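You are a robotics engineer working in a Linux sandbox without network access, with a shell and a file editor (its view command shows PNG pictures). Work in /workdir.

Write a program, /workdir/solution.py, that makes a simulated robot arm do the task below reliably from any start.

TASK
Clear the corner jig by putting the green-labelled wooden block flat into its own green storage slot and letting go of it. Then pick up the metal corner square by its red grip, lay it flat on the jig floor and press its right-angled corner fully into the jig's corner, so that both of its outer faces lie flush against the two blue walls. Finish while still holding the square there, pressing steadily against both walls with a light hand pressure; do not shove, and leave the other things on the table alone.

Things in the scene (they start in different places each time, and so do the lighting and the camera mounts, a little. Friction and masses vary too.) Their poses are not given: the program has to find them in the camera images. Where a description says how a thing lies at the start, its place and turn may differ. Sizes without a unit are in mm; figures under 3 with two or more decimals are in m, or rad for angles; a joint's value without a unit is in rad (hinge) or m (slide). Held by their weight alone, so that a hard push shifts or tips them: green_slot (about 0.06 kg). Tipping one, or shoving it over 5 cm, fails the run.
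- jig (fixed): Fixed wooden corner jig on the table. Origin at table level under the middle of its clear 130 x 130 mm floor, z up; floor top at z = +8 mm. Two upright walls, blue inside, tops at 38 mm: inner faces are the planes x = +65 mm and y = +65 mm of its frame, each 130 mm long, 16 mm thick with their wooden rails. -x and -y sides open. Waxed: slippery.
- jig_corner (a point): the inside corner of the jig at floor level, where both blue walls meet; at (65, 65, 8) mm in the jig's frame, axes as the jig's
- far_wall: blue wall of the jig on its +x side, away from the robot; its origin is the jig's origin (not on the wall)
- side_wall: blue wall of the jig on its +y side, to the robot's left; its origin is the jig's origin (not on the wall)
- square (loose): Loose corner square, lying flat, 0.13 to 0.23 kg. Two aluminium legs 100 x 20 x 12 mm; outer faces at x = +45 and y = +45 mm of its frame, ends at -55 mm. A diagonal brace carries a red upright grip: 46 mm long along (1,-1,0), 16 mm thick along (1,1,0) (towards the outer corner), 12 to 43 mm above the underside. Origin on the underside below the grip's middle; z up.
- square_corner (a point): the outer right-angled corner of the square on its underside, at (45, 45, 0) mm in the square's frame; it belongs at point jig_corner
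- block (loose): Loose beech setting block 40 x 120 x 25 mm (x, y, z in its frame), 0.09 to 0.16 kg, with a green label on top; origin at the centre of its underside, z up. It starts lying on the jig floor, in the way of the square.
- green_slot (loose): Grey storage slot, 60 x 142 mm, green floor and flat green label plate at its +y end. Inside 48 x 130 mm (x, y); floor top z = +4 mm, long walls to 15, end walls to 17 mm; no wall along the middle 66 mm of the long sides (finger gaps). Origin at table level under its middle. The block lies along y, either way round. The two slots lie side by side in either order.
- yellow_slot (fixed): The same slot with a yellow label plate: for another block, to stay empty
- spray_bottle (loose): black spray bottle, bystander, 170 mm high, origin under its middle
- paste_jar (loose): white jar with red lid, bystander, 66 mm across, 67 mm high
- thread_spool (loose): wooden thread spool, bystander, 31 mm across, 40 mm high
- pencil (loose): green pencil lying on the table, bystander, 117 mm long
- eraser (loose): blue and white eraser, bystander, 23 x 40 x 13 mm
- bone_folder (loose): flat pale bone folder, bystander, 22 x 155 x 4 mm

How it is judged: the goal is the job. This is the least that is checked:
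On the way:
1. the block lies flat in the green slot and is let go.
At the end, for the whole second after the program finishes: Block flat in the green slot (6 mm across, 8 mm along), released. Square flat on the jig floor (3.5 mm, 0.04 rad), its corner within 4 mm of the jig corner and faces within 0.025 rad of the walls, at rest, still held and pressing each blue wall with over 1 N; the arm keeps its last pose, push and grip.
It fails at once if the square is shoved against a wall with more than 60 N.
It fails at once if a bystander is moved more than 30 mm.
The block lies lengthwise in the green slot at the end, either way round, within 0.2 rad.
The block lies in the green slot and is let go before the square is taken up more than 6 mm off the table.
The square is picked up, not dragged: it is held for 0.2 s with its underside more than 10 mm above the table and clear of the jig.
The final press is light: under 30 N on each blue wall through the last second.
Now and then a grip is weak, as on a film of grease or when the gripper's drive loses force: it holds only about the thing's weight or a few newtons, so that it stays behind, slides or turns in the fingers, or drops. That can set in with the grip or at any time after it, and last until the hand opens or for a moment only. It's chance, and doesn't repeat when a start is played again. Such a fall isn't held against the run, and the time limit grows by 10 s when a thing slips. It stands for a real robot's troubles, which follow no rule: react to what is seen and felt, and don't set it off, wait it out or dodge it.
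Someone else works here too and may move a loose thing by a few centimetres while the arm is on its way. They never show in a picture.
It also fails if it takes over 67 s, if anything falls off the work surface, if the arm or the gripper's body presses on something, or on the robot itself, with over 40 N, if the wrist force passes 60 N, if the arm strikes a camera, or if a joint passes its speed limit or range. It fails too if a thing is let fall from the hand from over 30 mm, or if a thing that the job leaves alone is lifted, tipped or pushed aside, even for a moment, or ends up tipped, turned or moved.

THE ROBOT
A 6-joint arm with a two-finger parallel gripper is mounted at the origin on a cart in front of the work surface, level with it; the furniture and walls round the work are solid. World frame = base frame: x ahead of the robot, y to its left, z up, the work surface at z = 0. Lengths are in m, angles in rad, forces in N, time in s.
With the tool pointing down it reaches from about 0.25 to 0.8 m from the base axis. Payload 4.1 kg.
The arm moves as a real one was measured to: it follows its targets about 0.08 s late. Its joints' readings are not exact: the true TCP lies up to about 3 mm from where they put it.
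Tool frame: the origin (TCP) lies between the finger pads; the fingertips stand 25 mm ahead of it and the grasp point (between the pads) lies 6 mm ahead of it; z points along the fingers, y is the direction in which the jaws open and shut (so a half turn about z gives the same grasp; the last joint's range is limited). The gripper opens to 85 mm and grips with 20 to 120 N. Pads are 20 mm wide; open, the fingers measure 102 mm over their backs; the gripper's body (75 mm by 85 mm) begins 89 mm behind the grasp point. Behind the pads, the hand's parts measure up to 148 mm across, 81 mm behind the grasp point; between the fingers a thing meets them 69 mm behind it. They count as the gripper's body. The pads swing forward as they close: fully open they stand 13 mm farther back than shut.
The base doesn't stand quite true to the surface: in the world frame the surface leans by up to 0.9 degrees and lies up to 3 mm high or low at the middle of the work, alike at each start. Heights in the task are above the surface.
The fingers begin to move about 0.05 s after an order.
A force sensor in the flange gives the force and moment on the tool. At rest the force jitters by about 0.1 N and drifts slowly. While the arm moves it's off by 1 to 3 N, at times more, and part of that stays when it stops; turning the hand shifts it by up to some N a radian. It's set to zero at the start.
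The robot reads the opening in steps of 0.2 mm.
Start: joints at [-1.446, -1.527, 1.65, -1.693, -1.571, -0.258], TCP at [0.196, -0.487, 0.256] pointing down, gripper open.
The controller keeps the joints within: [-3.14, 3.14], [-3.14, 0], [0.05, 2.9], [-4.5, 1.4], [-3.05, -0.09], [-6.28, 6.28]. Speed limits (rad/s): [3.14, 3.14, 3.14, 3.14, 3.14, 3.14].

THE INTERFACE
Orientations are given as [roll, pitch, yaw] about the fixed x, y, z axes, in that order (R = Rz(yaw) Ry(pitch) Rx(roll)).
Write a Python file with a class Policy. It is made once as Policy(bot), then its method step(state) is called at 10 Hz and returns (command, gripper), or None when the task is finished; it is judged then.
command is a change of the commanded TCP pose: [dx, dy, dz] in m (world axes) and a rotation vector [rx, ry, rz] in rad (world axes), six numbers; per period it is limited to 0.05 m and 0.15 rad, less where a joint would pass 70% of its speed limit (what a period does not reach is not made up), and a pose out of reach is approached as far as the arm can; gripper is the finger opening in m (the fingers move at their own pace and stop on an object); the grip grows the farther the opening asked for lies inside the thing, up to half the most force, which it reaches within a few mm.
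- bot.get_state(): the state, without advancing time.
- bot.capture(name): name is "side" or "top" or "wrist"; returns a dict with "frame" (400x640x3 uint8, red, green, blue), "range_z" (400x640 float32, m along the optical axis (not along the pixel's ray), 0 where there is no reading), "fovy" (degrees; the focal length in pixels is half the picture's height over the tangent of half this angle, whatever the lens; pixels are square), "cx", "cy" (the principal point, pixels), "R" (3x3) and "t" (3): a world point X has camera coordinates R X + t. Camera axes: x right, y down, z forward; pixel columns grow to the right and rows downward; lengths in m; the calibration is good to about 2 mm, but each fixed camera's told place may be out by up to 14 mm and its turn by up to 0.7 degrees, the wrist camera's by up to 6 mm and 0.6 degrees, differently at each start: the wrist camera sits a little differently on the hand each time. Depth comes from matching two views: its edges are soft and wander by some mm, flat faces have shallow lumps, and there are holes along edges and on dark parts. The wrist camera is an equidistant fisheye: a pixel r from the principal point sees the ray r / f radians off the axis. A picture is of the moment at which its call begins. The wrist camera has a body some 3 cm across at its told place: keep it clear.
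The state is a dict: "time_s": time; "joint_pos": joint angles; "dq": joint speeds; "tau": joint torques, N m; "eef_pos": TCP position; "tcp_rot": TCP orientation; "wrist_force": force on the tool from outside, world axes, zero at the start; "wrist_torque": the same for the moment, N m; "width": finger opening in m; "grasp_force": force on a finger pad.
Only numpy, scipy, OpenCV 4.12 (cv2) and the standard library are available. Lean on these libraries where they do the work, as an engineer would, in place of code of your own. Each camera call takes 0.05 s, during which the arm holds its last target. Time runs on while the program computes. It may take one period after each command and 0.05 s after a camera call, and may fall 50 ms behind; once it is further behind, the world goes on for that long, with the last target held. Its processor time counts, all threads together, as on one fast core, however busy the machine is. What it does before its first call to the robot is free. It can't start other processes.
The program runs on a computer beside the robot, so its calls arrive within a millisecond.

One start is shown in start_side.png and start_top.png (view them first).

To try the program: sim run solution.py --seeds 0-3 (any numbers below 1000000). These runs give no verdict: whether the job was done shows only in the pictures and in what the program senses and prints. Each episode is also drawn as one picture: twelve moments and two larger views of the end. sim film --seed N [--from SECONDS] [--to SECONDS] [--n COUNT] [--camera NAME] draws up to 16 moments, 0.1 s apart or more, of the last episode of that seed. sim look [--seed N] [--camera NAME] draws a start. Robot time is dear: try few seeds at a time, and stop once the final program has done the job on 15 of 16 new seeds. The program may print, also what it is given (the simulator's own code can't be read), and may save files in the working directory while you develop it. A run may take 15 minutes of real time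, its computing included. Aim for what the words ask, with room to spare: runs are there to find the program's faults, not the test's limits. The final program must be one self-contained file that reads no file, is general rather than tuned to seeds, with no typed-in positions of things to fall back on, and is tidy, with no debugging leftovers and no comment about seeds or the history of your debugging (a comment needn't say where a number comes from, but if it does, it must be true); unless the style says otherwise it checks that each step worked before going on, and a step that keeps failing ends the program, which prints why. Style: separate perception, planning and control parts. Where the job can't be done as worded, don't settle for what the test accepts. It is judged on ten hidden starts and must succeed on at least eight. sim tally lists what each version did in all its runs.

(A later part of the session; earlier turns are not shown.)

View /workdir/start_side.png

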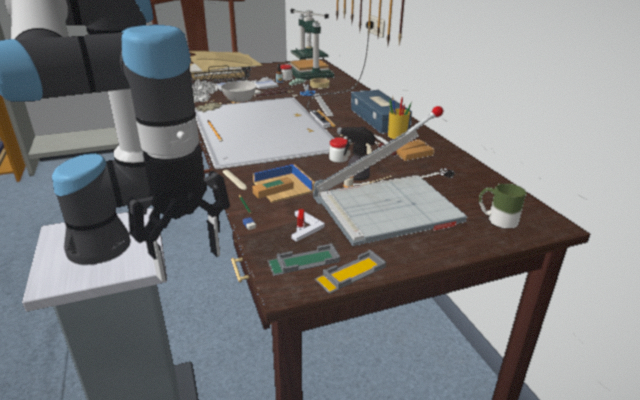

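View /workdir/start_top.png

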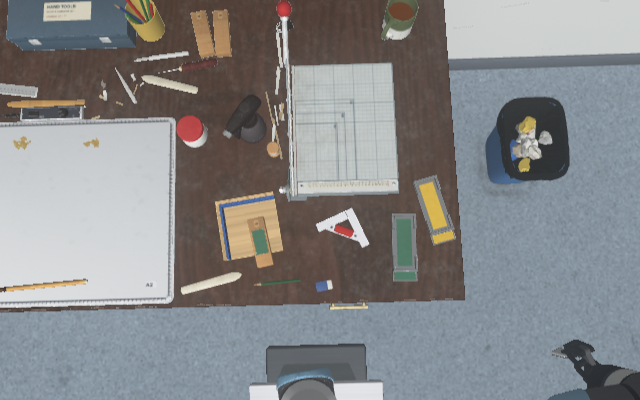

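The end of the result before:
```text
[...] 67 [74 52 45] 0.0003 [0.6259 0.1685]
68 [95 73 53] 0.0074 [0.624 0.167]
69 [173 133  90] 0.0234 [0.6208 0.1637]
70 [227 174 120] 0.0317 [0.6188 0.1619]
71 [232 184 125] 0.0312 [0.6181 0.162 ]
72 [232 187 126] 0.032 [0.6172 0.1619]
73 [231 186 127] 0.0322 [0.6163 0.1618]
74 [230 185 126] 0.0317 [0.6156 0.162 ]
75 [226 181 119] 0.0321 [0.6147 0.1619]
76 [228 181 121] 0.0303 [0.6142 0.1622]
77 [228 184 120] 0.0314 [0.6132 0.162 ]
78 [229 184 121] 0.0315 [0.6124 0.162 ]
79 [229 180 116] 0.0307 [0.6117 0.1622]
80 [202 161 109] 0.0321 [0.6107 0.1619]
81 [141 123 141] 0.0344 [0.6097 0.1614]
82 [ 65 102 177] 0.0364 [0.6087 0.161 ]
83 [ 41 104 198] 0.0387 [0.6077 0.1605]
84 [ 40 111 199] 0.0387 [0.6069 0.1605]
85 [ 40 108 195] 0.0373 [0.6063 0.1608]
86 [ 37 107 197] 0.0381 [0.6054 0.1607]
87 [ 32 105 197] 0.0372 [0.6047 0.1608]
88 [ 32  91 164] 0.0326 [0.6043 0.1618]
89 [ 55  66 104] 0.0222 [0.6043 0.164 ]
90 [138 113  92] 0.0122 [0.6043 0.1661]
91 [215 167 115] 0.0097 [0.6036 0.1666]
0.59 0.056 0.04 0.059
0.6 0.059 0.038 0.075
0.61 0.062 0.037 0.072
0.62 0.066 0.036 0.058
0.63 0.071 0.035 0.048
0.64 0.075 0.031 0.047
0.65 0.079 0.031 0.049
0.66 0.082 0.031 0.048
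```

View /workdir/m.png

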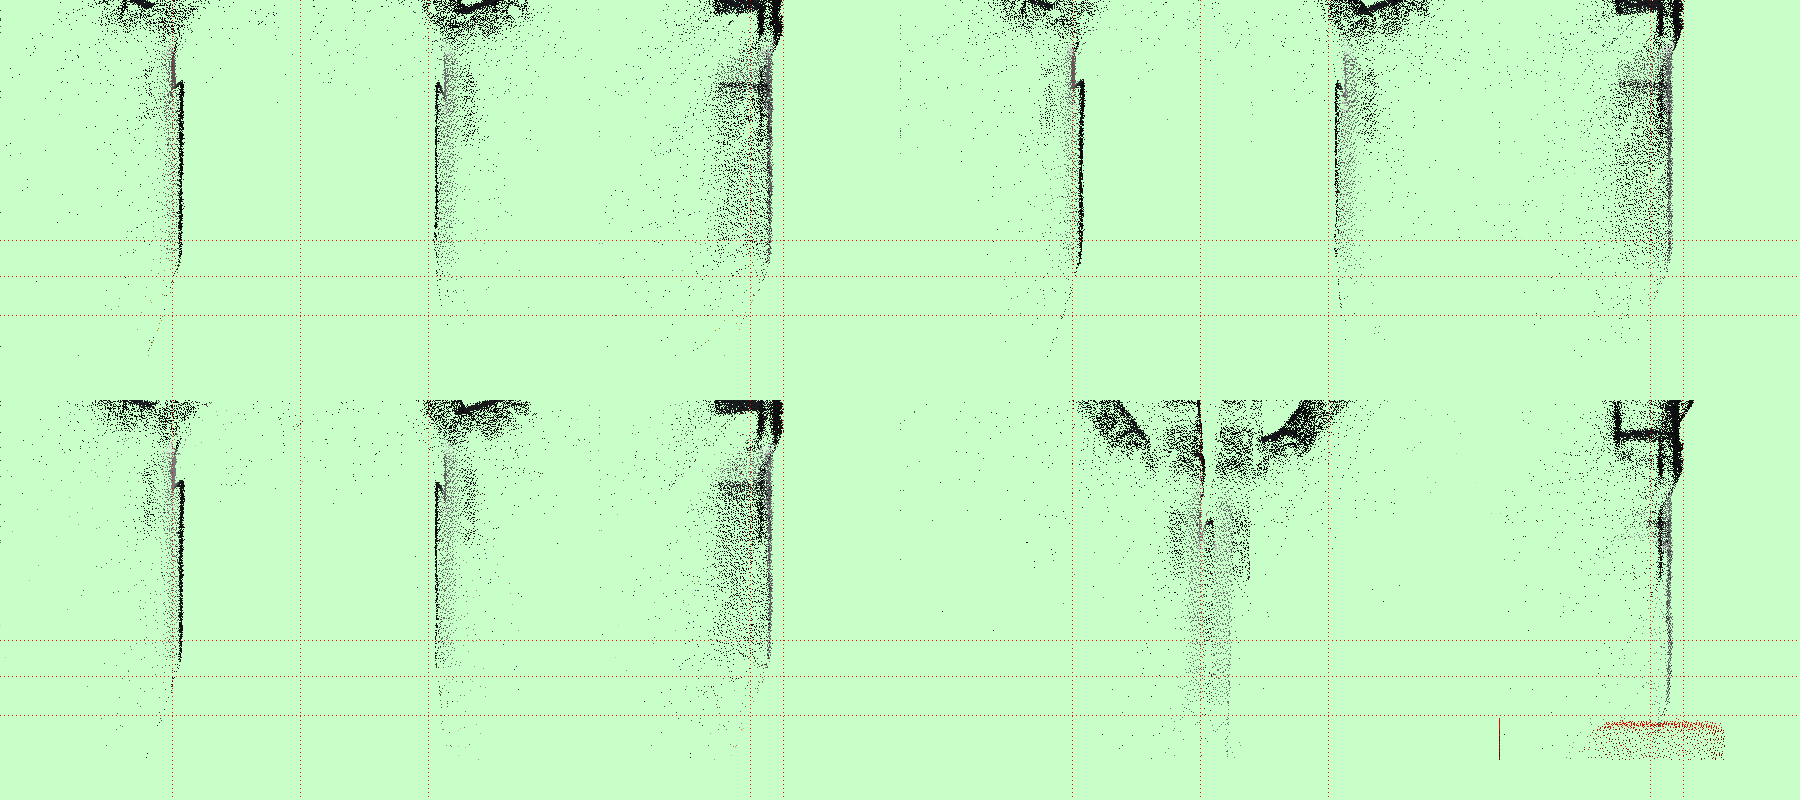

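```bash
cd /workdir; cat > solution.py <<'E'
"""Store the setting block in the green slot, then press the corner square into the jig.

The parts are: models of the things, perception, planning, control, and the job that ties
them together. Poses are 4x4 matrices in the table frame (z up from the work surface) unless
a name says otherwise. Whatever takes robot time is a generator of (command, gripper) pairs.
"""
from collections import namedtuple
from functools import cached_property, lru_cache

import cv2
import numpy as np
from numpy.linalg import inv, norm
from scipy.ndimage import gaussian_filter1d
from scipy.optimize import least_squares
from scipy.spatial import ConvexHull
from scipy.spatial.transform import Rotation

cv2.setNumThreads(1)

MM = 0.001
PERIOD = 0.1
UP = np.array([0.0, 0.0, 1.0])


class StepFailed(Exception):
    """A step did not have the effect it should have had."""


# ------------------------------------------------------------------------------ geometry

def pose_of(position=(0, 0, 0), rotvec=(0, 0, 0)):
    pose = np.eye(4)
    pose[:3, :3] = Rotation.from_rotvec(rotvec).as_matrix()
    pose[:3, 3] = position
    return pose


def planar(x=0.0, y=0.0, z=0.0, yaw=0.0):
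    return pose_of((x, y, z), (0, 0, yaw))


def pose_on_plane(origin, normal, x_direction=(1, 0, 0)):
    y_axis = np.cross(normal, x_direction)
    y_axis /= norm(y_axis)
    pose = pose_of(origin)
    pose[:3, :3] = np.column_stack([np.cross(y_axis, normal), y_axis, normal])
    return pose


def apply(pose, points):
    return points @ pose[:3, :3].T + pose[:3, 3]


def yaw_of(pose):
    return np.arctan2(pose[1, 0], pose[0, 0])


def tilt_of(pose):
    return np.arccos(min(pose[2, 2], 1.0))


def wrap(angle):
    return (angle + np.pi) % (2 * np.pi) - np.pi


def rotvec_between(start, goal):
    return Rotation.from_matrix(goal[:3, :3] @ start[:3, :3].T).as_rotvec()


def agree(first, second, distance, angle):
    return (norm(first[:3, 3] - second[:3, 3]) < distance
            and norm(rotvec_between(first, second)) < angle)


def raised(pose, rise):
    return planar(z=rise) @ pose


def at_height(pose, height):
    return raised(pose, height - pose[2, 3])


def levelled(pose, height):
    return planar(pose[0, 3], pose[1, 3], height, yaw_of(pose))


HALF_TURN = planar(yaw=np.pi)
POINT_DOWN = pose_of(rotvec=(np.pi, 0, 0))


# ------------------------------------------------------------------------------ models

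class Outline:
    """Sample points along the colour edges of a thing, in its own frame.

    An edge is (start, end, top, foot) in mm, with the coloured face on its left. `top` is the
    height of the edge. Seen from outside, the colour ends at height `foot` instead; None
    means that the side face has no dependable colour, so the edge is not used from there.
    """

    def __init__(self, edges):
        points, normals, feet = [], [], []
        for start, end, top, foot in edges:
            along = np.subtract(end, start)
            length = norm(along)
            for distance in np.arange(2.0, length - 1.9, 2.0):
                points.append([*(start + along * distance / length), top])
                normals.append([along[1] / length, -along[0] / length, 0.0])
                feet.append(np.nan if foot is None else foot)
        self.points = np.array(points) * MM
        self.normals = np.array(normals)
        self.feet = np.array(feet) * MM

    def seen_from(self, eye):
        from_outside = np.sum((eye - self.points) * self.normals, axis=1) > 5 * MM
        points = self.points.copy()
        points[from_outside, 2] = self.feet[from_outside]
        usable = np.isfinite(points[:, 2])
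        return points[usable], self.normals[usable]


def printed_edges(corners, height):
    return [(a, b, height, height) for a, b in zip(corners, corners[1:])]


def printed_rectangle(width, length, height):
    x, y = width / 2, length / 2
    return printed_edges([(-x, -y), (x, -y), (x, y), (-x, y), (-x, -y)], height)


BLOCK_TOP = 25 * MM
LABEL_SIZE = (30, 60)
LABEL_OUTLINE = Outline(printed_rectangle(*LABEL_SIZE, 25))

SLOT_FLOOR = 4 * MM
SLOT_FLOOR_SIZE = (36, 116)
SLOT_PLATE_SIZE = (20, 52)
SLOT_PLATE_MIDDLE = np.array([0, 82, 2.5]) * MM
SLOT_OUTLINE = Outline(printed_rectangle(*SLOT_FLOOR_SIZE, 4)
                       + printed_edges([(26, 74), (26, 92), (-26, 92), (-26, 74)], 2.5))

SQUARE_TOP = 12 * MM
SQUARE_CORNER = np.array([45, 45, 0]) * MM
SQUARE_OUTLINE = Outline([(a, b, 12, None) for a, b in [
    ((25, -55), (45, -55)), ((45, -55), (45, 45)), ((45, 45), (-55, 45)),
    ((-55, 45), (-55, 25)), ((-55, 25), (-41, 25)), ((-9, 25), (25, 25)),
    ((25, 25), (25, -9)), ((25, -41), (25, -55))]])

JIG_FLOOR = 8 * MM
JIG_WALL = 65 * MM
JIG_CORNER = np.array([JIG_WALL, JIG_WALL, JIG_FLOOR])
JIG_OUTLINE = Outline([((71, -62), (71, 68), 38, 32), ((68, 71), (-62, 71), 38, 32),
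                       ((-62, 65), (62, 65), 38, 8), ((65, 62), (65, -62), 38, 8)])

FINGER_THICKNESS = 9 * MM
FULL_OPENING = 85 * MM


def fingertip_reach(opening):
    """How far the fingertips stand ahead of the TCP."""
    return 25 * MM - 13 * MM * (opening / FULL_OPENING) ** 2


# grasp: the TCP pose in the thing's frame; footprint: corners of its underside.
Graspable = namedtuple("Graspable", "name width grasp footprint carry_height")

BLOCK = Graspable(
    "block", 40 * MM,
    planar(z=7 * MM + fingertip_reach(40 * MM), yaw=np.pi / 2) @ POINT_DOWN,
    np.array([(-20, -60, 0), (20, -60, 0), (20, 60, 0), (-20, 60, 0)]) * MM, 58 * MM)
SQUARE = Graspable(
    "square", 16 * MM,
    planar(z=18 * MM + fingertip_reach(16 * MM), yaw=-np.pi / 4) @ POINT_DOWN,
    np.array([(25, -55, 0), (45, -55, 0), (45, 45, 0), (-55, 45, 0), (-55, 25, 0)]) * MM, 45 * MM)


# ------------------------------------------------------------------------------ perception

@lru_cache
def pixel_rays(shape, focal, cx, cy, fisheye):
    """The ray of every pixel in camera axes, scaled to unit depth."""
    rows, columns = np.indices(shape)
    x, y = (columns - cx) / focal, (rows - cy) / focal
    if fisheye:
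        angle = np.maximum(np.hypot(x, y), 1e-9)
        x, y = x * np.tan(angle) / angle, y * np.tan(angle) / angle
    return np.dstack([x, y, np.ones(shape)])


def told_pose(shot):
    """The camera's pose in the world according to its stock calibration."""
    world_to_camera = pose_of(shot["t"])
    world_to_camera[:3, :3] = shot["R"]
    return inv(world_to_camera)


class View:
    """One colour and depth picture. `hand` is the TCP pose for a wrist picture, else None."""

    def __init__(self, shot, camera, hand=None):
        self.camera, self.hand = camera, hand
        self.close_up = hand is not None
        self.depth = shot["range_z"]
        self.valid = self.depth > 0
        self.red, self.green, self.blue = cv2.split(shot["frame"].astype(np.float32))
        self.brightness = self.red + self.green + self.blue + 30
        self.focal = self.depth.shape[0] / 2 / np.tan(np.radians(shot["fovy"]) / 2)
        self.centre = np.array([shot["cx"], shot["cy"]])
        self.rays = pixel_rays(self.depth.shape, self.focal, *self.centre, self.close_up)
        self.points = apply(camera, (self.rays * self.depth[..., None]).reshape(-1, 3)) \
            .reshape(self.rays.shape)

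    @cached_property
    def greenness(self):
        return self.green - self.red

    @cached_property
    def blueness(self):
        return self.blue - self.red

    @cached_property
    def whiteness(self):
        return np.minimum(np.minimum(self.red, self.green), self.blue)

    @cached_property
    def nearest_depth(self):
        return cv2.erode(np.where(self.valid, self.depth, np.float32(9)), np.ones((3, 3)))

    def sample(self, image, points):
        """Values of `image` where an (n, m, 3) array of points appears."""
        local = apply(inv(self.camera), points)
        radius = np.maximum(norm(local[..., :2], axis=-1, keepdims=True), 1e-9)
        offset = radius / local[..., 2:]
        if self.close_up:
            offset = np.arctan2(radius, local[..., 2:])
        pixels = self.centre + self.focal * offset * local[..., :2] / radius
        return cv2.remap(image, pixels.astype(np.float32), None, cv2.INTER_LINEAR)

    def in_sight(self, points):
        depth = apply(inv(self.camera), points)[:, 2]
        return self.sample(self.nearest_depth, points[None])[0] > depth - 10 * MM

    def onto_plane(self, pixels, plane):
        """Where the pixels' rays meet a plane, as x, y in the plane's frame."""
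        camera = inv(plane) @ self.camera
        rays = self.rays[pixels] @ camera[:3, :3].T
        return camera[:2, 3] - rays[:, :2] * camera[2, 3] / rays[:, 2:]

    def blobs(self, mask):
        """(pixels, points) of every sizeable region of the mask within the arm's reach."""
        mask = cv2.morphologyEx(mask.astype(np.uint8), cv2.MORPH_OPEN, np.ones((3, 3)))
        _, labels, stats, _ = cv2.connectedComponentsWithStats(mask)
        for label, (left, top, width, height, area) in enumerate(stats[1:], start=1):
            if area < 60:
                continue
            rows, columns = np.nonzero(labels[top:top + height, left:left + width] == label)
            pixels = (rows + top, columns + left)
            points = self.points[pixels][self.valid[pixels]]
            if len(points) < 40:
                continue
            middle = np.median(points, axis=0)
            if norm(middle[:2]) < 0.8 and -0.04 < middle[2] < 0.25:
                yield pixels, points[norm(points - middle, axis=1) < 0.1]

    @cached_property
    def green_patches(self):
        """(pose, size in mm) of each flat green patch; its y axis lies along the long side."""
        mask = (self.greenness > 0.07 * self.brightness) & (self.green > self.blue)
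        patches = []
        for pixels, points in self.blobs(mask):
            plane = plane_of(self, points, snap=0.05)
            spots = (self.onto_plane(pixels, plane) / MM).astype(np.float32)
            middle, size, degrees = cv2.minAreaRect(spots)
            yaw = np.radians(degrees) + (np.pi / 2 if size[0] > size[1] else 0)
            patches.append((plane @ planar(*np.array(middle) * MM, yaw=yaw), np.sort(size)))
        return patches

    def patches_sized(self, size, slack):
        """Poses of the green patches of about this size, the best match first."""
        misfits = [(np.max(np.abs(seen - size) / slack), pose) for pose, seen in self.green_patches]
        return [pose for misfit, pose in sorted(misfits, key=lambda m: m[0]) if misfit < 1]


def fit_plane(points):
    """A frame on the plane that most of the points lie in, z upward."""
    inliers = points
    for _ in range(6):
        normal = np.linalg.eigh(np.cov(inliers.T))[1][:, 0]
        offsets = points @ normal
        offsets = np.abs(offsets - np.median(offsets))
        inliers = points[offsets <= 3 * np.median(offsets)]
    return pose_on_plane(inliers.mean(axis=0), normal * np.copysign(1, normal[2]))


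def plane_of(view, points, snap):
    """The plane of a face; taken as level if the view cannot tell it from level."""
    if not view.close_up:
        return planar(*np.median(points, axis=0))
    plane = fit_plane(points)
    return planar(*plane[:3, 3]) if tilt_of(plane) < snap else plane


def fit_outline(view, image, outline, pose):
    """Slide and turn a pose in its own plane until the outline lies on falling edges of `image`.

    Returns (pose, number of supporting edge points), or (None, 0) without a convincing fit.
    """
    step = 0.25 * MM
    for reach in (8 * MM, 4 * MM, 2 * MM):
        points, normals = outline.seen_from(apply(inv(pose), view.camera[:3, 3]))
        visible = view.in_sight(apply(pose, points))
        points, normals = points[visible], normals[visible]
        if len(points) < 25:
            return None, 0
        offsets = np.arange(-reach, reach + step / 2, step)
        lines = points[:, None] + normals[:, None] * offsets[:, None]
        fall = -gaussian_filter1d(view.sample(image, apply(pose, lines)), 2.5, order=1,
                                  mode="nearest")
        strong = fall.max(axis=1) > max(2.0, 0.3 * np.percentile(fall.max(axis=1), 75))
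        if strong.sum() < 20:
            return None, 0
        shifts = offsets[fall.argmax(axis=1)][strong] / MM
        normals = normals[strong]
        levers = np.cross(points[strong], normals)[:, 2] / MM
        jacobian = np.column_stack([normals[:, :2], levers])
        fit = least_squares(lambda p: jacobian @ p - shifts, np.zeros(3), lambda p: jacobian.copy(),
                            loss="soft_l1", f_scale=reach / MM / 8, x_scale=(1, 1, 0.02),
                            max_nfev=20)
        pose = pose @ planar(fit.x[0] * MM, fit.x[1] * MM, yaw=fit.x[2])
    support = np.abs(fit.fun) < 0.9
    if support.sum() < 0.6 * len(points) or np.abs(normals[support, :2]).sum(axis=0).min() < 5:
        return None, 0
    return pose, support.sum()


def best_fit(view, image, outline, guesses):
    if not view.close_up:
        return guesses[0] if guesses else None
    fits = [fit_outline(view, image, outline, guess) for guess in guesses]
    return max(fits, key=lambda fit: fit[1], default=(None, 0))[0]


def find_table(view):
    dark_wood = (view.red > view.blue + 5) & (view.brightness < 330)
    points = view.points[dark_wood & view.valid & (np.abs(view.points[..., 2]) < 0.02)]
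    if len(points) < 5000:
        raise StepFailed("the work surface is not in view")
    return fit_plane(points[::7])


def find_block(view):
    labels = view.patches_sized(LABEL_SIZE, slack=(8, 16))
    guesses = [label @ planar(z=-BLOCK_TOP) for label in labels
               if label[2, 3] > BLOCK_TOP / 2 or not view.close_up]
    return best_fit(view, view.greenness, LABEL_OUTLINE, guesses)


def find_slot(view, last_seen=None):
    """The green slot from its floor or, when that is covered, from its label plate."""
    guesses = []
    for floor in view.patches_sized(SLOT_FLOOR_SIZE, slack=(9, 16)):
        ends = [floor @ planar(z=-SLOT_FLOOR), floor @ planar(z=-SLOT_FLOOR, yaw=np.pi)]
        plate_spots = np.array([[apply(end, SLOT_PLATE_MIDDLE) for end in ends]])
        guesses.append(ends[view.sample(view.greenness, plate_spots).argmax()])
    if last_seen is not None and not guesses:
        guesses.append(last_seen)
        for plate in view.patches_sized(SLOT_PLATE_SIZE, slack=(7, 7)):
            across = levelled(plate, plate[2, 3]) @ planar(yaw=np.pi / 2)
            guesses.append(facing(across, last_seen) @ planar(*-SLOT_PLATE_MIDDLE))
    guesses = [levelled(guess, guess[2, 3]) for guess in guesses if guess[2, 3] < 0.04]
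    return best_fit(view, view.greenness, SLOT_OUTLINE, guesses)


def facing(pose, reference):
    """The pose or its half turn, whichever points more like the reference."""
    return pose if pose[:3, 0] @ reference[:3, 0] > 0 else pose @ HALF_TURN


def find_square(view):
    """The square from its red grip and the bright legs below it."""
    guesses = []
    for _, grip in view.blobs(view.red - view.green > 0.28 * view.brightness):
        middle = np.median(grip, axis=0)
        spread, axes = np.linalg.eigh(np.cov(grip[:, :2].T))
        if not (6 * MM) ** 2 < spread[1] < (20 * MM) ** 2 or spread[0] > (11 * MM) ** 2:
            continue
        below = view.valid & (view.points[..., 2] < np.percentile(grip[:, 2], 90) - 12 * MM)
        points, whiteness = view.points[below], view.whiteness[below]
        near = norm(points - middle, axis=1) < 80 * MM
        if near.sum() < 200:
            continue
        legs = points[near & (whiteness > 0.78 * np.percentile(whiteness[near], 95))]
        plane = plane_of(view, legs, snap=0.012)
        along_grip = np.append(axes[:, 1], 0)
        frame = pose_on_plane(apply(plane, apply(inv(plane), middle) * (1, 1, 0)),
                              plane[:3, 2], along_grip)
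        if apply(inv(frame), legs)[:, 1].mean() < 0:
            frame = frame @ HALF_TURN
        guesses += [frame @ planar(x=slide * MM, z=-SQUARE_TOP, yaw=np.pi / 4)
                    for slide in (0, -9, 9, -18, 18)]
    return best_fit(view, view.whiteness, SQUARE_OUTLINE, guesses)


def find_jig(view, table, near):
    """The jig from the tops of its blue walls, which meet beyond and left of `near`."""
    points = view.points[(view.blueness > 0.15 * view.brightness) & view.valid]
    points = apply(inv(table), points[norm(points - near[:3, 3], axis=1) < 0.2])
    points = points[np.abs(points[:, 2] - 32 * MM) < 10 * MM]
    if len(points) < 200:
        raise StepFailed("no blue walls in view")
    bins = np.arange(-0.6, 0.6, 2 * MM)
    candidates = []
    for yaw in np.arange(-np.pi / 4, np.pi / 4, 0.02):
        turned = apply(planar(yaw=-yaw), points)
        counts = [gaussian_filter1d(np.histogram(turned[:, axis], bins)[0] * 1.0, 1)
                  for axis in (0, 1)]
        origin = [bins[count.argmax()] - JIG_WALL for count in counts]
        candidates.append((sum(count.max() for count in counts), yaw, *origin))
    _, yaw, x, y = max(candidates)
    jig = best_fit(view, view.blueness, JIG_OUTLINE, [table @ planar(yaw=yaw) @ planar(x, y)])
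    if jig is None:
        raise StepFailed("the blue walls do not match the jig")
    return jig


def fingertip_error(view):
    """How much farther ahead the open fingertips are than this view shows them."""
    x, y, z = apply(inv(view.hand), view.points[view.valid]).T
    pads = z[(np.abs(x) < 13 * MM) & (np.abs(np.abs(y) - 46 * MM) < 7 * MM) & (np.abs(z) < 25 * MM)]
    if len(pads) < 200:
        raise StepFailed("the fingertips are not in view")
    return fingertip_reach(FULL_OPENING) - np.percentile(pads, 97)


class Cameras:
    """Takes pictures and holds what is learnt about the wrist camera's mount and the table."""

    def __init__(self, bot):
        self.bot = bot
        self.mount_correction = np.eye(4)   # in the tool frame
        self.table_in_world = np.eye(4)

    def overview(self):
        shot = self.bot.capture("top")
        return View(shot, inv(self.table_in_world) @ told_pose(shot))

    def wrist_shot(self):
        hand_in_world = measured_pose(self.bot.get_state())
        return self.bot.capture("wrist"), hand_in_world

    def wrist_view(self, shot, hand_in_world):
        hand = inv(self.table_in_world) @ hand_in_world
        return View(shot, hand @ self.mount_correction @ inv(hand_in_world) @ told_pose(shot), hand)

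    def look(self):
        return self.wrist_view(*self.wrist_shot())

    def calibrate(self, shots, near):
        """Correct the mount so that two pictures of the jig, half a turn apart, agree.

        Sets the table frame and returns (jig pose, points of the tall things around it).
        """
        self.mount_correction, self.table_in_world = np.eye(4), np.eye(4)
        views = [self.wrist_view(*shot) for shot in shots]
        first, second = (view.hand[:3, :3] for view in views)

        normals = [find_table(view)[:3, 2] for view in views]
        effect = np.cross((first - second)[:, :2].T, UP).T
        tilt = np.linalg.lstsq(effect, normals[1] - normals[0], rcond=None)[0]
        self.mount_correction = pose_of(rotvec=(*tilt, 0))

        views = [self.wrist_view(*shot) for shot in shots]
        jigs = [find_jig(view, find_table(view), near) for view in views]
        apart = apply(jigs[1], JIG_CORNER) - apply(jigs[0], JIG_CORNER)
        shift = np.linalg.lstsq((first - second)[:, :2], apart, rcond=None)[0]
        if norm(tilt) > 0.03 or norm(shift) > 15 * MM or not agree(*jigs, 0.03, 0.02):
            raise StepFailed("the two pictures of the jig disagree")
        self.mount_correction = planar(*shift) @ self.mount_correction

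        ahead = np.mean([fingertip_error(self.wrist_view(*shot)) for shot in shots])
        self.mount_correction = raised(self.mount_correction, np.clip(ahead, -7 * MM, 7 * MM))

        view = self.wrist_view(*shots[1])
        table = find_table(view)
        jig = find_jig(view, table, near)
        self.table_in_world = table @ planar(*apply(inv(table), np.zeros(3))[:2])
        obstacles = np.vstack([tall_points(self.wrist_view(*shot)) for shot in shots])
        return inv(self.table_in_world) @ jig, obstacles


def tall_points(view):
    """Points on things that stand higher than the jig and the square, without the hand itself."""
    height = view.points[..., 2]
    tall = view.valid & (height > 48 * MM) & (height < view.hand[2, 3] - 25 * MM)
    tall = cv2.morphologyEx(tall.astype(np.uint8), cv2.MORPH_OPEN, np.ones((3, 3))) > 0
    hand = view.valid & (height > view.hand[2, 3] - 25 * MM) & (
        norm(view.points[..., :2] - view.hand[:2, 3], axis=-1) < 0.1)
    return view.points[tall & (cv2.dilate(hand.astype(np.uint8), np.ones((15, 15))) == 0)][::3]


# ------------------------------------------------------------------------------ planning

LOOK_HEIGHT = 0.12
SEARCH_HEIGHT = 0.22
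WRIST_JOINT_RANGE = 4.4


def path_between(start, goal, wrist_joint):
    """A straight hand path as (function of 0..1, angle turned) that keeps the last joint in range."""
    turn = wrap(yaw_of(goal) - yaw_of(start))
    if abs(wrist_joint - turn) > WRIST_JOINT_RANGE and abs(turn) > 0.7:
        turn -= np.copysign(2 * np.pi, turn)
    lean = rotvec_between(planar(yaw=turn) @ start, goal)

    def path(share):
        pose = pose_of(rotvec=share * lean) @ planar(yaw=share * turn) @ start
        pose[:3, 3] = (1 - share) * start[:3, 3] + share * goal[:3, 3]
        return pose

    return path, np.hypot(turn, norm(lean))


def progress_steps(distance, angle, speed):
    """Shares of a path to reach in successive periods, with a smoothed start and stop."""
    cruise = max(1, int(np.ceil(max(distance / speed, angle / 1.35) / PERIOD)))
    ramp = 4 if distance > 0.04 or angle > 0.2 else 2
    rates = np.convolve(np.ones(cruise), np.ones(ramp))
    return np.cumsum(rates) / rates.sum()


def viewpoint(target, yaw, height=LOOK_HEIGHT):
    """A hand pose from which the wrist camera sees the target clear of the fingers."""
    return planar(target[0, 3], target[1, 3], height, yaw) @ POINT_DOWN @ planar(-0.025, -0.01)


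def slot_viewpoint(slot, side):
    """The carried block's pose beside the slot, from where it does not hide the slot."""
    return levelled(slot @ planar(side * 0.075, -0.02), BLOCK.carry_height)


def seated_square(jig, gap=0.0):
    """The square's pose on the jig floor, `gap` away from both walls."""
    return jig @ planar(*(JIG_CORNER - SQUARE_CORNER - (gap, gap, 0)))


def opening_for(thing, grasp, jig):
    """The widest useful opening that keeps the backs of the fingers off the jig's walls."""
    in_jig = inv(jig) @ grasp
    for spare in np.arange(26, 7, -2) * MM:
        half = (thing.width + spare) / 2 + FINGER_THICKNESS + 2 * MM
        backs = apply(in_jig, np.array([(x, y, 0) for x in (-0.011, 0.011) for y in (-half, half)]))
        outermost = backs[:, :2].max(axis=1)
        inside_wall = (np.abs(outermost - JIG_WALL - 8 * MM) < 8 * MM) & (
            backs[:, :2].min(axis=1) > -JIG_WALL - 5 * MM)
        if not inside_wall.any():
            break
    return thing.width + spare


def carry_height(thing, poses, obstacles):
    """The underside height at which the thing clears the obstacles in all these poses."""
    height = thing.carry_height
    for pose in poses:
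        sides = ConvexHull(apply(pose, thing.footprint)[:, :2]).equations
        near = np.all(obstacles[:, :2] @ sides[:, :2].T + sides[:, 2] < 12 * MM, axis=1)
        if near.any():
            height = max(height, obstacles[near, 2].max() + 12 * MM)
    return height


def block_in_slot(block, slot):
    offset = inv(slot) @ facing(block, slot)
    return (np.all(np.abs(offset[:3, 3] - (0, 0, SLOT_FLOOR)) < np.array([5, 6.5, 3]) * MM)
            and abs(yaw_of(offset)) < 0.1 and tilt_of(offset) < 0.06)


def square_in_corner(square, jig):
    offset = inv(jig) @ square
    gap = JIG_CORNER - apply(offset, SQUARE_CORNER)
    return (norm(gap[:2]) < 2.5 * MM and abs(gap[2]) < 2.5 * MM
            and abs(yaw_of(offset)) < 0.018 and tilt_of(offset) < 0.025)


# ------------------------------------------------------------------------------ control

FREE_SPEED = 0.33
CARRY_SPEED = 0.22
APPROACH_SPEED = 0.06
TOUCH_SPEED = 0.008
SQUEEZE = 10 * MM
FIRM_GRIP = 25.0
BUMP_FORCE = 15.0
WALL_FORCE = 9.0
FLOOR_FORCE = 3.0


def measured_pose(state):
    return pose_of(state["eef_pos"], Rotation.from_euler("xyz", state["tcp_rot"]).as_rotvec())


class Arm:
    """Turns hand poses in the table frame into commands and watches force and grip meanwhile."""

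    def __init__(self, state, cameras):
        self.state = state
        self.cameras = cameras
        self.target_in_world = measured_pose(state)
        self.opening = FULL_OPENING
        self.held = None

    @property
    def target(self):
        return inv(self.cameras.table_in_world) @ self.target_in_world

    @property
    def wrench(self):
        """Force and moment on the tool in table axes, as two rows."""
        in_world = np.array([self.state["wrist_force"], self.state["wrist_torque"]])
        return in_world @ self.cameras.table_in_world[:3, :3]

    def fingers_on(self, thing):
        return abs(self.state["width"] - thing.width) < 4 * MM

    def grips_firmly(self, thing):
        return self.fingers_on(thing) and self.state["grasp_force"] > FIRM_GRIP

    def command(self, pose):
        """Send one period's target."""
        goal = self.cameras.table_in_world @ pose
        change = np.concatenate([goal[:3, 3] - self.target_in_world[:3, 3],
                                 rotvec_between(self.target_in_world, goal)])
        self.target_in_world = pose_of(goal[:3, 3], Rotation.from_matrix(goal[:3, :3]).as_rotvec())
        yield change, self.opening
        if self.held and self.state["width"] < self.held.width - 4 * MM:
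            thing, self.held = self.held, None
            raise StepFailed(f"the {thing.name} slipped out of the fingers")

    def hold_still(self, periods):
        for _ in range(periods):
            yield from self.command(self.target)

    def settle(self):
        """Wait for the arm to stop, and resume from where it is if it fell short."""
        yield from self.hold_still(2)
        for _ in range(5):
            if np.abs(self.state["dq"]).max() < 0.01:
                break
            yield from self.hold_still(1)
        if not agree(measured_pose(self.state), self.target_in_world, 3 * MM, 0.01):
            self.target_in_world = measured_pose(self.state)

    def route(self, goal, speed):
        start = self.target
        path, angle = path_between(start, goal, self.state["joint_pos"][5])
        return [path(share) for share in progress_steps(norm((goal - start)[:3, 3]), angle, speed)]

    def move(self, goal, speed=FREE_SPEED, settle=True):
        """Move through free space; a sudden rise in force backs the arm off."""
        trail = [(self.target, self.wrench[0])] * 3
        for pose in self.route(goal, speed):
            yield from self.command(pose)
            if norm(self.wrench[0] - trail[-2][1]) > BUMP_FORCE:
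                yield from self.command(trail[-1][0])
                yield from self.command(trail[-2][0])
                raise StepFailed("the hand bumped into something")
            trail.append((pose, self.wrench[0]))
        if settle:
            yield from self.settle()

    def rise_to(self, height):
        if self.target[2, 3] < height - MM:
            yield from self.move(at_height(self.target, height), CARRY_SPEED, settle=False)

    def advance(self, goal, speed, limit):
        """Go down towards the goal until the upward force grows by `limit`; True if it did."""
        unloaded = self.wrench[0, 2]
        trail = [self.target]
        for pose in self.route(goal, speed) + [goal]:
            yield from self.command(pose)
            if self.wrench[0, 2] - unloaded > limit:
                yield from self.command(trail[-1])
                return True
            trail.append(pose)
        return False

    def grip(self, thing):
        self.opening = thing.width - SQUEEZE
        for _ in range(10):
            yield from self.hold_still(1)
            if self.grips_firmly(thing):
                self.held = thing
                yield from self.hold_still(1)
                return
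        raise StepFailed(f"no firm grip on the {thing.name}")

    def release(self, thing):
        self.held = None
        self.opening = thing.width + SQUEEZE
        for _ in range(10):
            yield from self.hold_still(1)
            if self.state["width"] > self.opening - 2 * MM:
                return
        raise StepFailed("the fingers do not open")

    def press_into_corner(self, jig, seated):
        """Comply with floor and walls until all three carry their light load steadily.

        `seated` is the hand pose at which contact is expected. The hand must start out of
        contact, since the force sensor is zeroed here.
        """
        axes = jig[:3, :3]
        wanted = np.array([-WALL_FORCE, -WALL_FORCE, FLOOR_FORCE])
        zero = self.wrench
        steady = 0
        for _ in range(70):
            force, moment = (self.wrench - zero) @ axes
            error = force - wanted
            beyond = (self.target - seated)[:3, 3] @ axes
            if not self.grips_firmly(self.held):
                raise StepFailed("the grip on the square went weak")
            if np.abs(force).max() > 25 or beyond[:2].max() > 8 * MM:
                raise StepFailed("the square does not meet the walls as expected")
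            steady = steady + 1 if np.abs(error[:2]).max() < 2.0 else 0
            if steady >= 6:
                return
            step = np.clip(error * (0.03, 0.03, 0.03) * MM, -0.3 * MM, 0.3 * MM)
            if beyond[2] < -2 * MM:
                step[2] = max(step[2], 0.0)
            twist = np.clip(0.002 * moment[2], -0.001, 0.001)
            pose = self.target @ planar(yaw=-twist)
            pose[:3, 3] += axes @ step
            yield from self.command(pose)
        raise StepFailed("the press does not settle")


# ------------------------------------------------------------------------------ the job

ATTEMPTS = 5


class Job:
    """The steps of the task, each checked and retried."""

    def __init__(self, bot, state):
        self.cameras = Cameras(bot)
        self.arm = Arm(state, self.cameras)
        self.block = self.slot = self.square = self.jig = self.obstacles = None
        self.picked_at = None

    def say(self, text):
        print(f"{self.arm.state['time_s']:5.1f} s  {text}")

    def run(self):
        for name, step in [("survey the table", self.survey),
                           ("measure the jig", self.measure_jig),
                           ("store the block", self.store_block),
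                           ("seat the square", self.seat_square)]:
            for attempt in range(ATTEMPTS):
                try:
                    if attempt:
                        yield from self.recover()
                    yield from step()
                    self.say(f"{name}: done")
                    break
                except StepFailed as failure:
                    self.say(f"{name}: {failure}")
            else:
                self.say(f"giving up: could not {name} in {ATTEMPTS} attempts")
                return

    def survey(self):
        yield from self.arm.hold_still(1)
        view = self.cameras.overview()
        self.block, self.slot, self.square = find_block(view), find_slot(view), find_square(view)
        for name in ("block", "slot", "square"):
            if getattr(self, name) is None:
                raise StepFailed(f"the top camera does not see the {name}")

    def measure_jig(self):
        """The block lies in the jig, so looking at it from two sides shows the jig as well."""
        shots = []
        towards_robot = yaw_of(self.slot @ BLOCK.grasp)
        for yaw in (towards_robot + np.pi, towards_robot):
            yield from self.arm.move(viewpoint(self.block @ planar(), yaw, LOOK_HEIGHT + 0.01))
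            shots.append(self.cameras.wrist_shot())
        self.jig, self.obstacles = self.cameras.calibrate(shots, self.block)

    def store_block(self):
        yield from self.search(BLOCK, self.block, self.see_block)
        in_hand = yield from self.pick(BLOCK, self.see_block)
        yield from self.place_block(in_hand)
        yield from self.arm.move(viewpoint(self.slot, yaw_of(self.arm.target), 0.09), CARRY_SPEED)
        view = self.cameras.look()
        block, slot = self.see_block(view), self.see_slot(view)
        if block is None or slot is None or not block_in_slot(block, slot):
            raise StepFailed("the block does not lie flat in the slot")

    def seat_square(self):
        yield from self.search(SQUARE, self.square, self.see_square)
        in_hand = yield from self.pick(SQUARE, self.see_square)
        yield from self.carry(SQUARE, in_hand, seated_square(self.jig, gap=20 * MM))
        in_hand = self.check_hold(SQUARE, self.cameras.look(), self.see_square)
        yield from self.arm.move(raised(seated_square(self.jig, gap=8 * MM), 8 * MM) @ inv(in_hand),
                                 APPROACH_SPEED * 2)
        in_hand = self.check_hold(SQUARE, self.cameras.look(), self.see_square)
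        start = raised(seated_square(self.jig, gap=2.5 * MM), 1.5 * MM)
        yield from self.arm.move(start @ inv(in_hand), APPROACH_SPEED / 2)
        self.picked_at = seated_square(self.jig, gap=8 * MM) @ inv(in_hand)
        yield from self.arm.press_into_corner(self.jig, seated_square(self.jig) @ inv(in_hand))
        square = self.see_square(self.cameras.look())
        if square is None or not square_in_corner(square, self.jig):
            raise StepFailed("the square does not sit flush in the corner")

    def see_block(self, view):
        block = find_block(view)
        if block is not None:
            block = self.block = facing(block, self.slot)
        return block

    def see_slot(self, view):
        slot = find_slot(view, self.slot)
        if slot is not None:
            self.slot = slot
        return slot

    def see_square(self, view):
        square = find_square(view)
        if square is not None:
            self.square = square
        return square

    def search(self, thing, last_seen, see):
        """Bring the open hand over the thing, looking from higher up if it is not where it was."""
        self.arm.opening = FULL_OPENING
        if thing is BLOCK:
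            last_seen = facing(last_seen, self.slot)
        yaw = yaw_of(last_seen @ thing.grasp)
        for height, turn in [(LOOK_HEIGHT, 0), (SEARCH_HEIGHT, 0), (SEARCH_HEIGHT, np.pi / 2)]:
            yield from self.arm.move(viewpoint(last_seen, yaw + turn, height))
            if see(self.cameras.look()) is not None:
                return
        raise StepFailed(f"the {thing.name} is not to be seen lying face up")

    def pick(self, thing, see):
        """Grip and lift the thing; returns its pose in the hand."""
        arm = self.arm
        pose = getattr(self, thing.name)
        for _ in range(4):
            if tilt_of(pose) > 0.6:
                raise StepFailed(f"the {thing.name} lies too steeply to be gripped")
            above = pose @ thing.grasp @ planar(z=-40 * MM)
            if not agree(levelled(above, 0), levelled(arm.target, 0), 0.06, 0.5):
                yield from arm.rise_to(LOOK_HEIGHT)
                yield from arm.move(at_height(above, LOOK_HEIGHT), settle=False)
            arm.opening = opening_for(thing, pose @ thing.grasp, self.jig)
            yield from arm.move(above, CARRY_SPEED)
            expected, pose = pose, see(self.cameras.look())
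            if pose is None:
                raise StepFailed(f"the {thing.name} is no longer under the hand")
            if agree(pose, expected, 4 * MM, 0.08):
                break
        else:
            raise StepFailed(f"the {thing.name} does not lie still")
        self.picked_at = pose @ thing.grasp
        if (yield from arm.advance(self.picked_at, APPROACH_SPEED, limit=8.0)):
            raise StepFailed(f"the fingers were stopped on the way down to the {thing.name}")
        yield from arm.grip(thing)
        yield from arm.move(raised(arm.target, max(thing.carry_height - pose[2, 3], 0.02)), 0.12)
        return self.check_hold(thing, self.cameras.look(), see)

    def check_hold(self, thing, view, see):
        """The thing's pose in the hand, provided that it can still be placed from there."""
        pose = see(view)
        if pose is None:
            raise StepFailed(f"the {thing.name} is not to be seen in the hand")
        in_hand = inv(view.hand) @ pose
        if thing is BLOCK:
            in_hand = facing(in_hand, inv(thing.grasp))
        if not agree(in_hand, inv(thing.grasp), 14 * MM, 0.3):
            raise StepFailed(f"the {thing.name} has shifted too far in the fingers")
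        return in_hand

    def carry(self, thing, in_hand, goal):
        """Take the held thing to a place above the goal, no higher than the obstacles demand."""
        poses = [hand @ in_hand for hand in self.arm.route(goal @ inv(in_hand), CARRY_SPEED)]
        above = at_height(goal, carry_height(thing, poses, self.obstacles)) @ inv(in_hand)
        yield from self.arm.rise_to(above[2, 3] - 3 * MM)
        yield from self.arm.move(above, CARRY_SPEED)

    def place_block(self, in_hand):
        arm = self.arm
        side = np.copysign(1, apply(inv(self.slot), arm.target[:3, 3])[0])
        for side in (side, -side):
            yield from self.carry(BLOCK, in_hand, slot_viewpoint(self.slot, side))
            view = self.cameras.look()
            in_hand = self.check_hold(BLOCK, view, self.see_block)
            if self.see_slot(view) is not None:
                break
        else:
            raise StepFailed("the green slot is not to be seen")

        for _ in range(5):
            expected = self.slot @ planar(z=SLOT_FLOOR) @ inv(in_hand)
            yield from arm.move(at_height(expected, arm.target[2, 3]), CARRY_SPEED, settle=False)
            yield from arm.move(raised(expected, 26 * MM), CARRY_SPEED)
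            view = self.cameras.look()
            in_hand = self.check_hold(BLOCK, view, self.see_block)
            if self.see_slot(view) is None:
                raise StepFailed("the green slot is no longer under the block")
            seated = self.slot @ planar(z=SLOT_FLOOR) @ inv(in_hand)
            if not agree(seated, expected, 2 * MM, 0.03):
                continue
            if not (yield from arm.advance(raised(seated, 2.5 * MM), APPROACH_SPEED / 2, limit=5.0)):
                yield from arm.advance(raised(seated, -1.5 * MM), TOUCH_SPEED, limit=2.0)
                yield from arm.release(BLOCK)
                yield from arm.rise_to(arm.target[2, 3] + 30 * MM)
                return
            yield from arm.rise_to(seated[2, 3] + 26 * MM)
        raise StepFailed("the block does not go into the slot")

    def recover(self):
        """Put down whatever is still held on a spot known to be clear, and lift the open hand."""
        arm = self.arm
        thing = arm.held
        if thing:
            if norm((arm.target - self.picked_at)[:2, 3]) > 30 * MM:
                yield from arm.rise_to(LOOK_HEIGHT)
            yield from arm.move(at_height(self.picked_at, arm.target[2, 3]), CARRY_SPEED)
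            yield from arm.advance(self.picked_at, APPROACH_SPEED / 2, limit=15.0)
            yield from arm.release(thing)
            setattr(self, thing.name, self.picked_at @ inv(thing.grasp))
        elif self.jig is not None:
            arm.opening = max(arm.opening, arm.state["width"] + SQUEEZE + 6 * MM)
            arm.opening = min(arm.opening, FULL_OPENING)
            yield from arm.hold_still(2)
        yield from arm.rise_to(LOOK_HEIGHT)


class Policy:
    def __init__(self, bot):
        self.job = Job(bot, bot.get_state())
        self.commands = self.job.run()

    def step(self, state):
        self.job.arm.state = state
        return next(self.commands, None)
E
cat > off.py <<'E'
import pickle,time
from solution import *
caps,log=pickle.load(open('d/p1.pkl','rb'));d=pickle.load(open('d/p0.pkl','rb'))
def f(p): return None if p is None else (tuple((p[:3,3]*1000).round(1).tolist()),round(float(yaw_of(p)),4),round(float(tilt_of(p)),4))
v=View(d['top'],told_pose(d['top']));b=find_block(v);print(f(b),f(find_slot(v)),f(find_square(v)))
C=Cameras(None);sh=[(c,measured_pose(c['st'])) for c in caps]
t=time.process_time();jig,ob=C.calibrate([sh[2],sh[5]],b);print(time.process_time()-t,f(jig),len(ob),f(C.mount_correction),f(C.table_in_world))
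for s in sh:
    t=time.process_time();v=C.wrist_view(*s);r=[find_block(v),find_slot(v),find_square(v)];t=time.process_time()-t
    try: j=find_jig(v,find_table(v),b)
    except StepFailed as e: j=None
    print(round(t,3),*[f(x) for x in r],f(j),sep='\n    ')
E
OMP_NUM_THREADS=1 python3 off.py
```

```text
((540.6, 167.7, 14.8), 1.4681, 0.0) ((460.3, -307.3, -0.3), 1.5047, 0.0) ((490.6, -46.0, 3.7), 1.2173, 0.0)
0.17664260599999998 ((542.0, 169.2, -0.0), -0.1812, 0.0) 837 ((3.2, -3.2, 0.7), -0.0, 0.0087) ((-0.0, -0.0, 0.1), -0.0, 0.0145)
0.042
    None
    ((456.7, -305.9, 0.3), 1.5242, 0.0)
    ((483.1, -43.6, 0.3), 1.2305, 0.0)
    None
0.043
    ((530.4, 169.6, 8.7), 1.4738, 0.0)
    ((457.1, -305.9, 0.2), 1.5232, 0.0)
    ((483.6, -43.7, -0.0), 1.2328, 0.0)
    ((541.2, 169.8, 0.2), -0.1871, 0.0011)
0.037
    ((531.0, 169.7, 8.5), 1.4745, 0.0)
    ((457.5, -305.9, 0.4), 1.5299, 0.0)
    ((484.1, -44.1, -0.1), 1.2279, 0.0)
    ((541.5, 169.9, -0.0), -0.1896, 0.0002)
0.032
    ((530.9, 169.7, 8.5), 1.4737, 0.0)
    None
    ((484.2, -44.0, -0.2), 1.2302, 0.0)
    ((541.5, 169.9, -0.1), -0.1876, 0.0004)
0.043
    ((531.6, 169.4, 8.5), 1.4732, 0.0)
    None
    ((484.8, -44.3, -0.1), 1.2299, 0.0)
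    None
0.033
    ((531.3, 168.8, 8.5), 1.4727, 0.0)
    None
    ((484.8, -45.1, -0.1), 1.2303, 0.0)
    ((542.0, 169.2, 0.0), -0.1812, 0.0001)
0.035
    ((531.3, 168.9, 8.5), 1.4788, 0.0)
    None
    ((484.7, -45.1, -0.1), 1.2307, 0.0)
    None
0.052
    ((530.7, 168.4, 8.8), 1.4724, 0.0)
    ((457.7, -306.9, 0.2), 1.5241, 0.0)
    ((484.4, -44.9, -0.1), 1.2326, 0.0)
    None
0.042
    None
    ((457.1, -307.0, 0.3), 1.5237, 0.0)
    ((483.7, -44.5, 0.2), 1.231, 0.0)
    None
0.042
    None
    ((457.2, -307.0, 0.3), 1.5236, 0.0)
    ((483.7, -44.4, 0.2), 1.2308, 0.0)
    None
```

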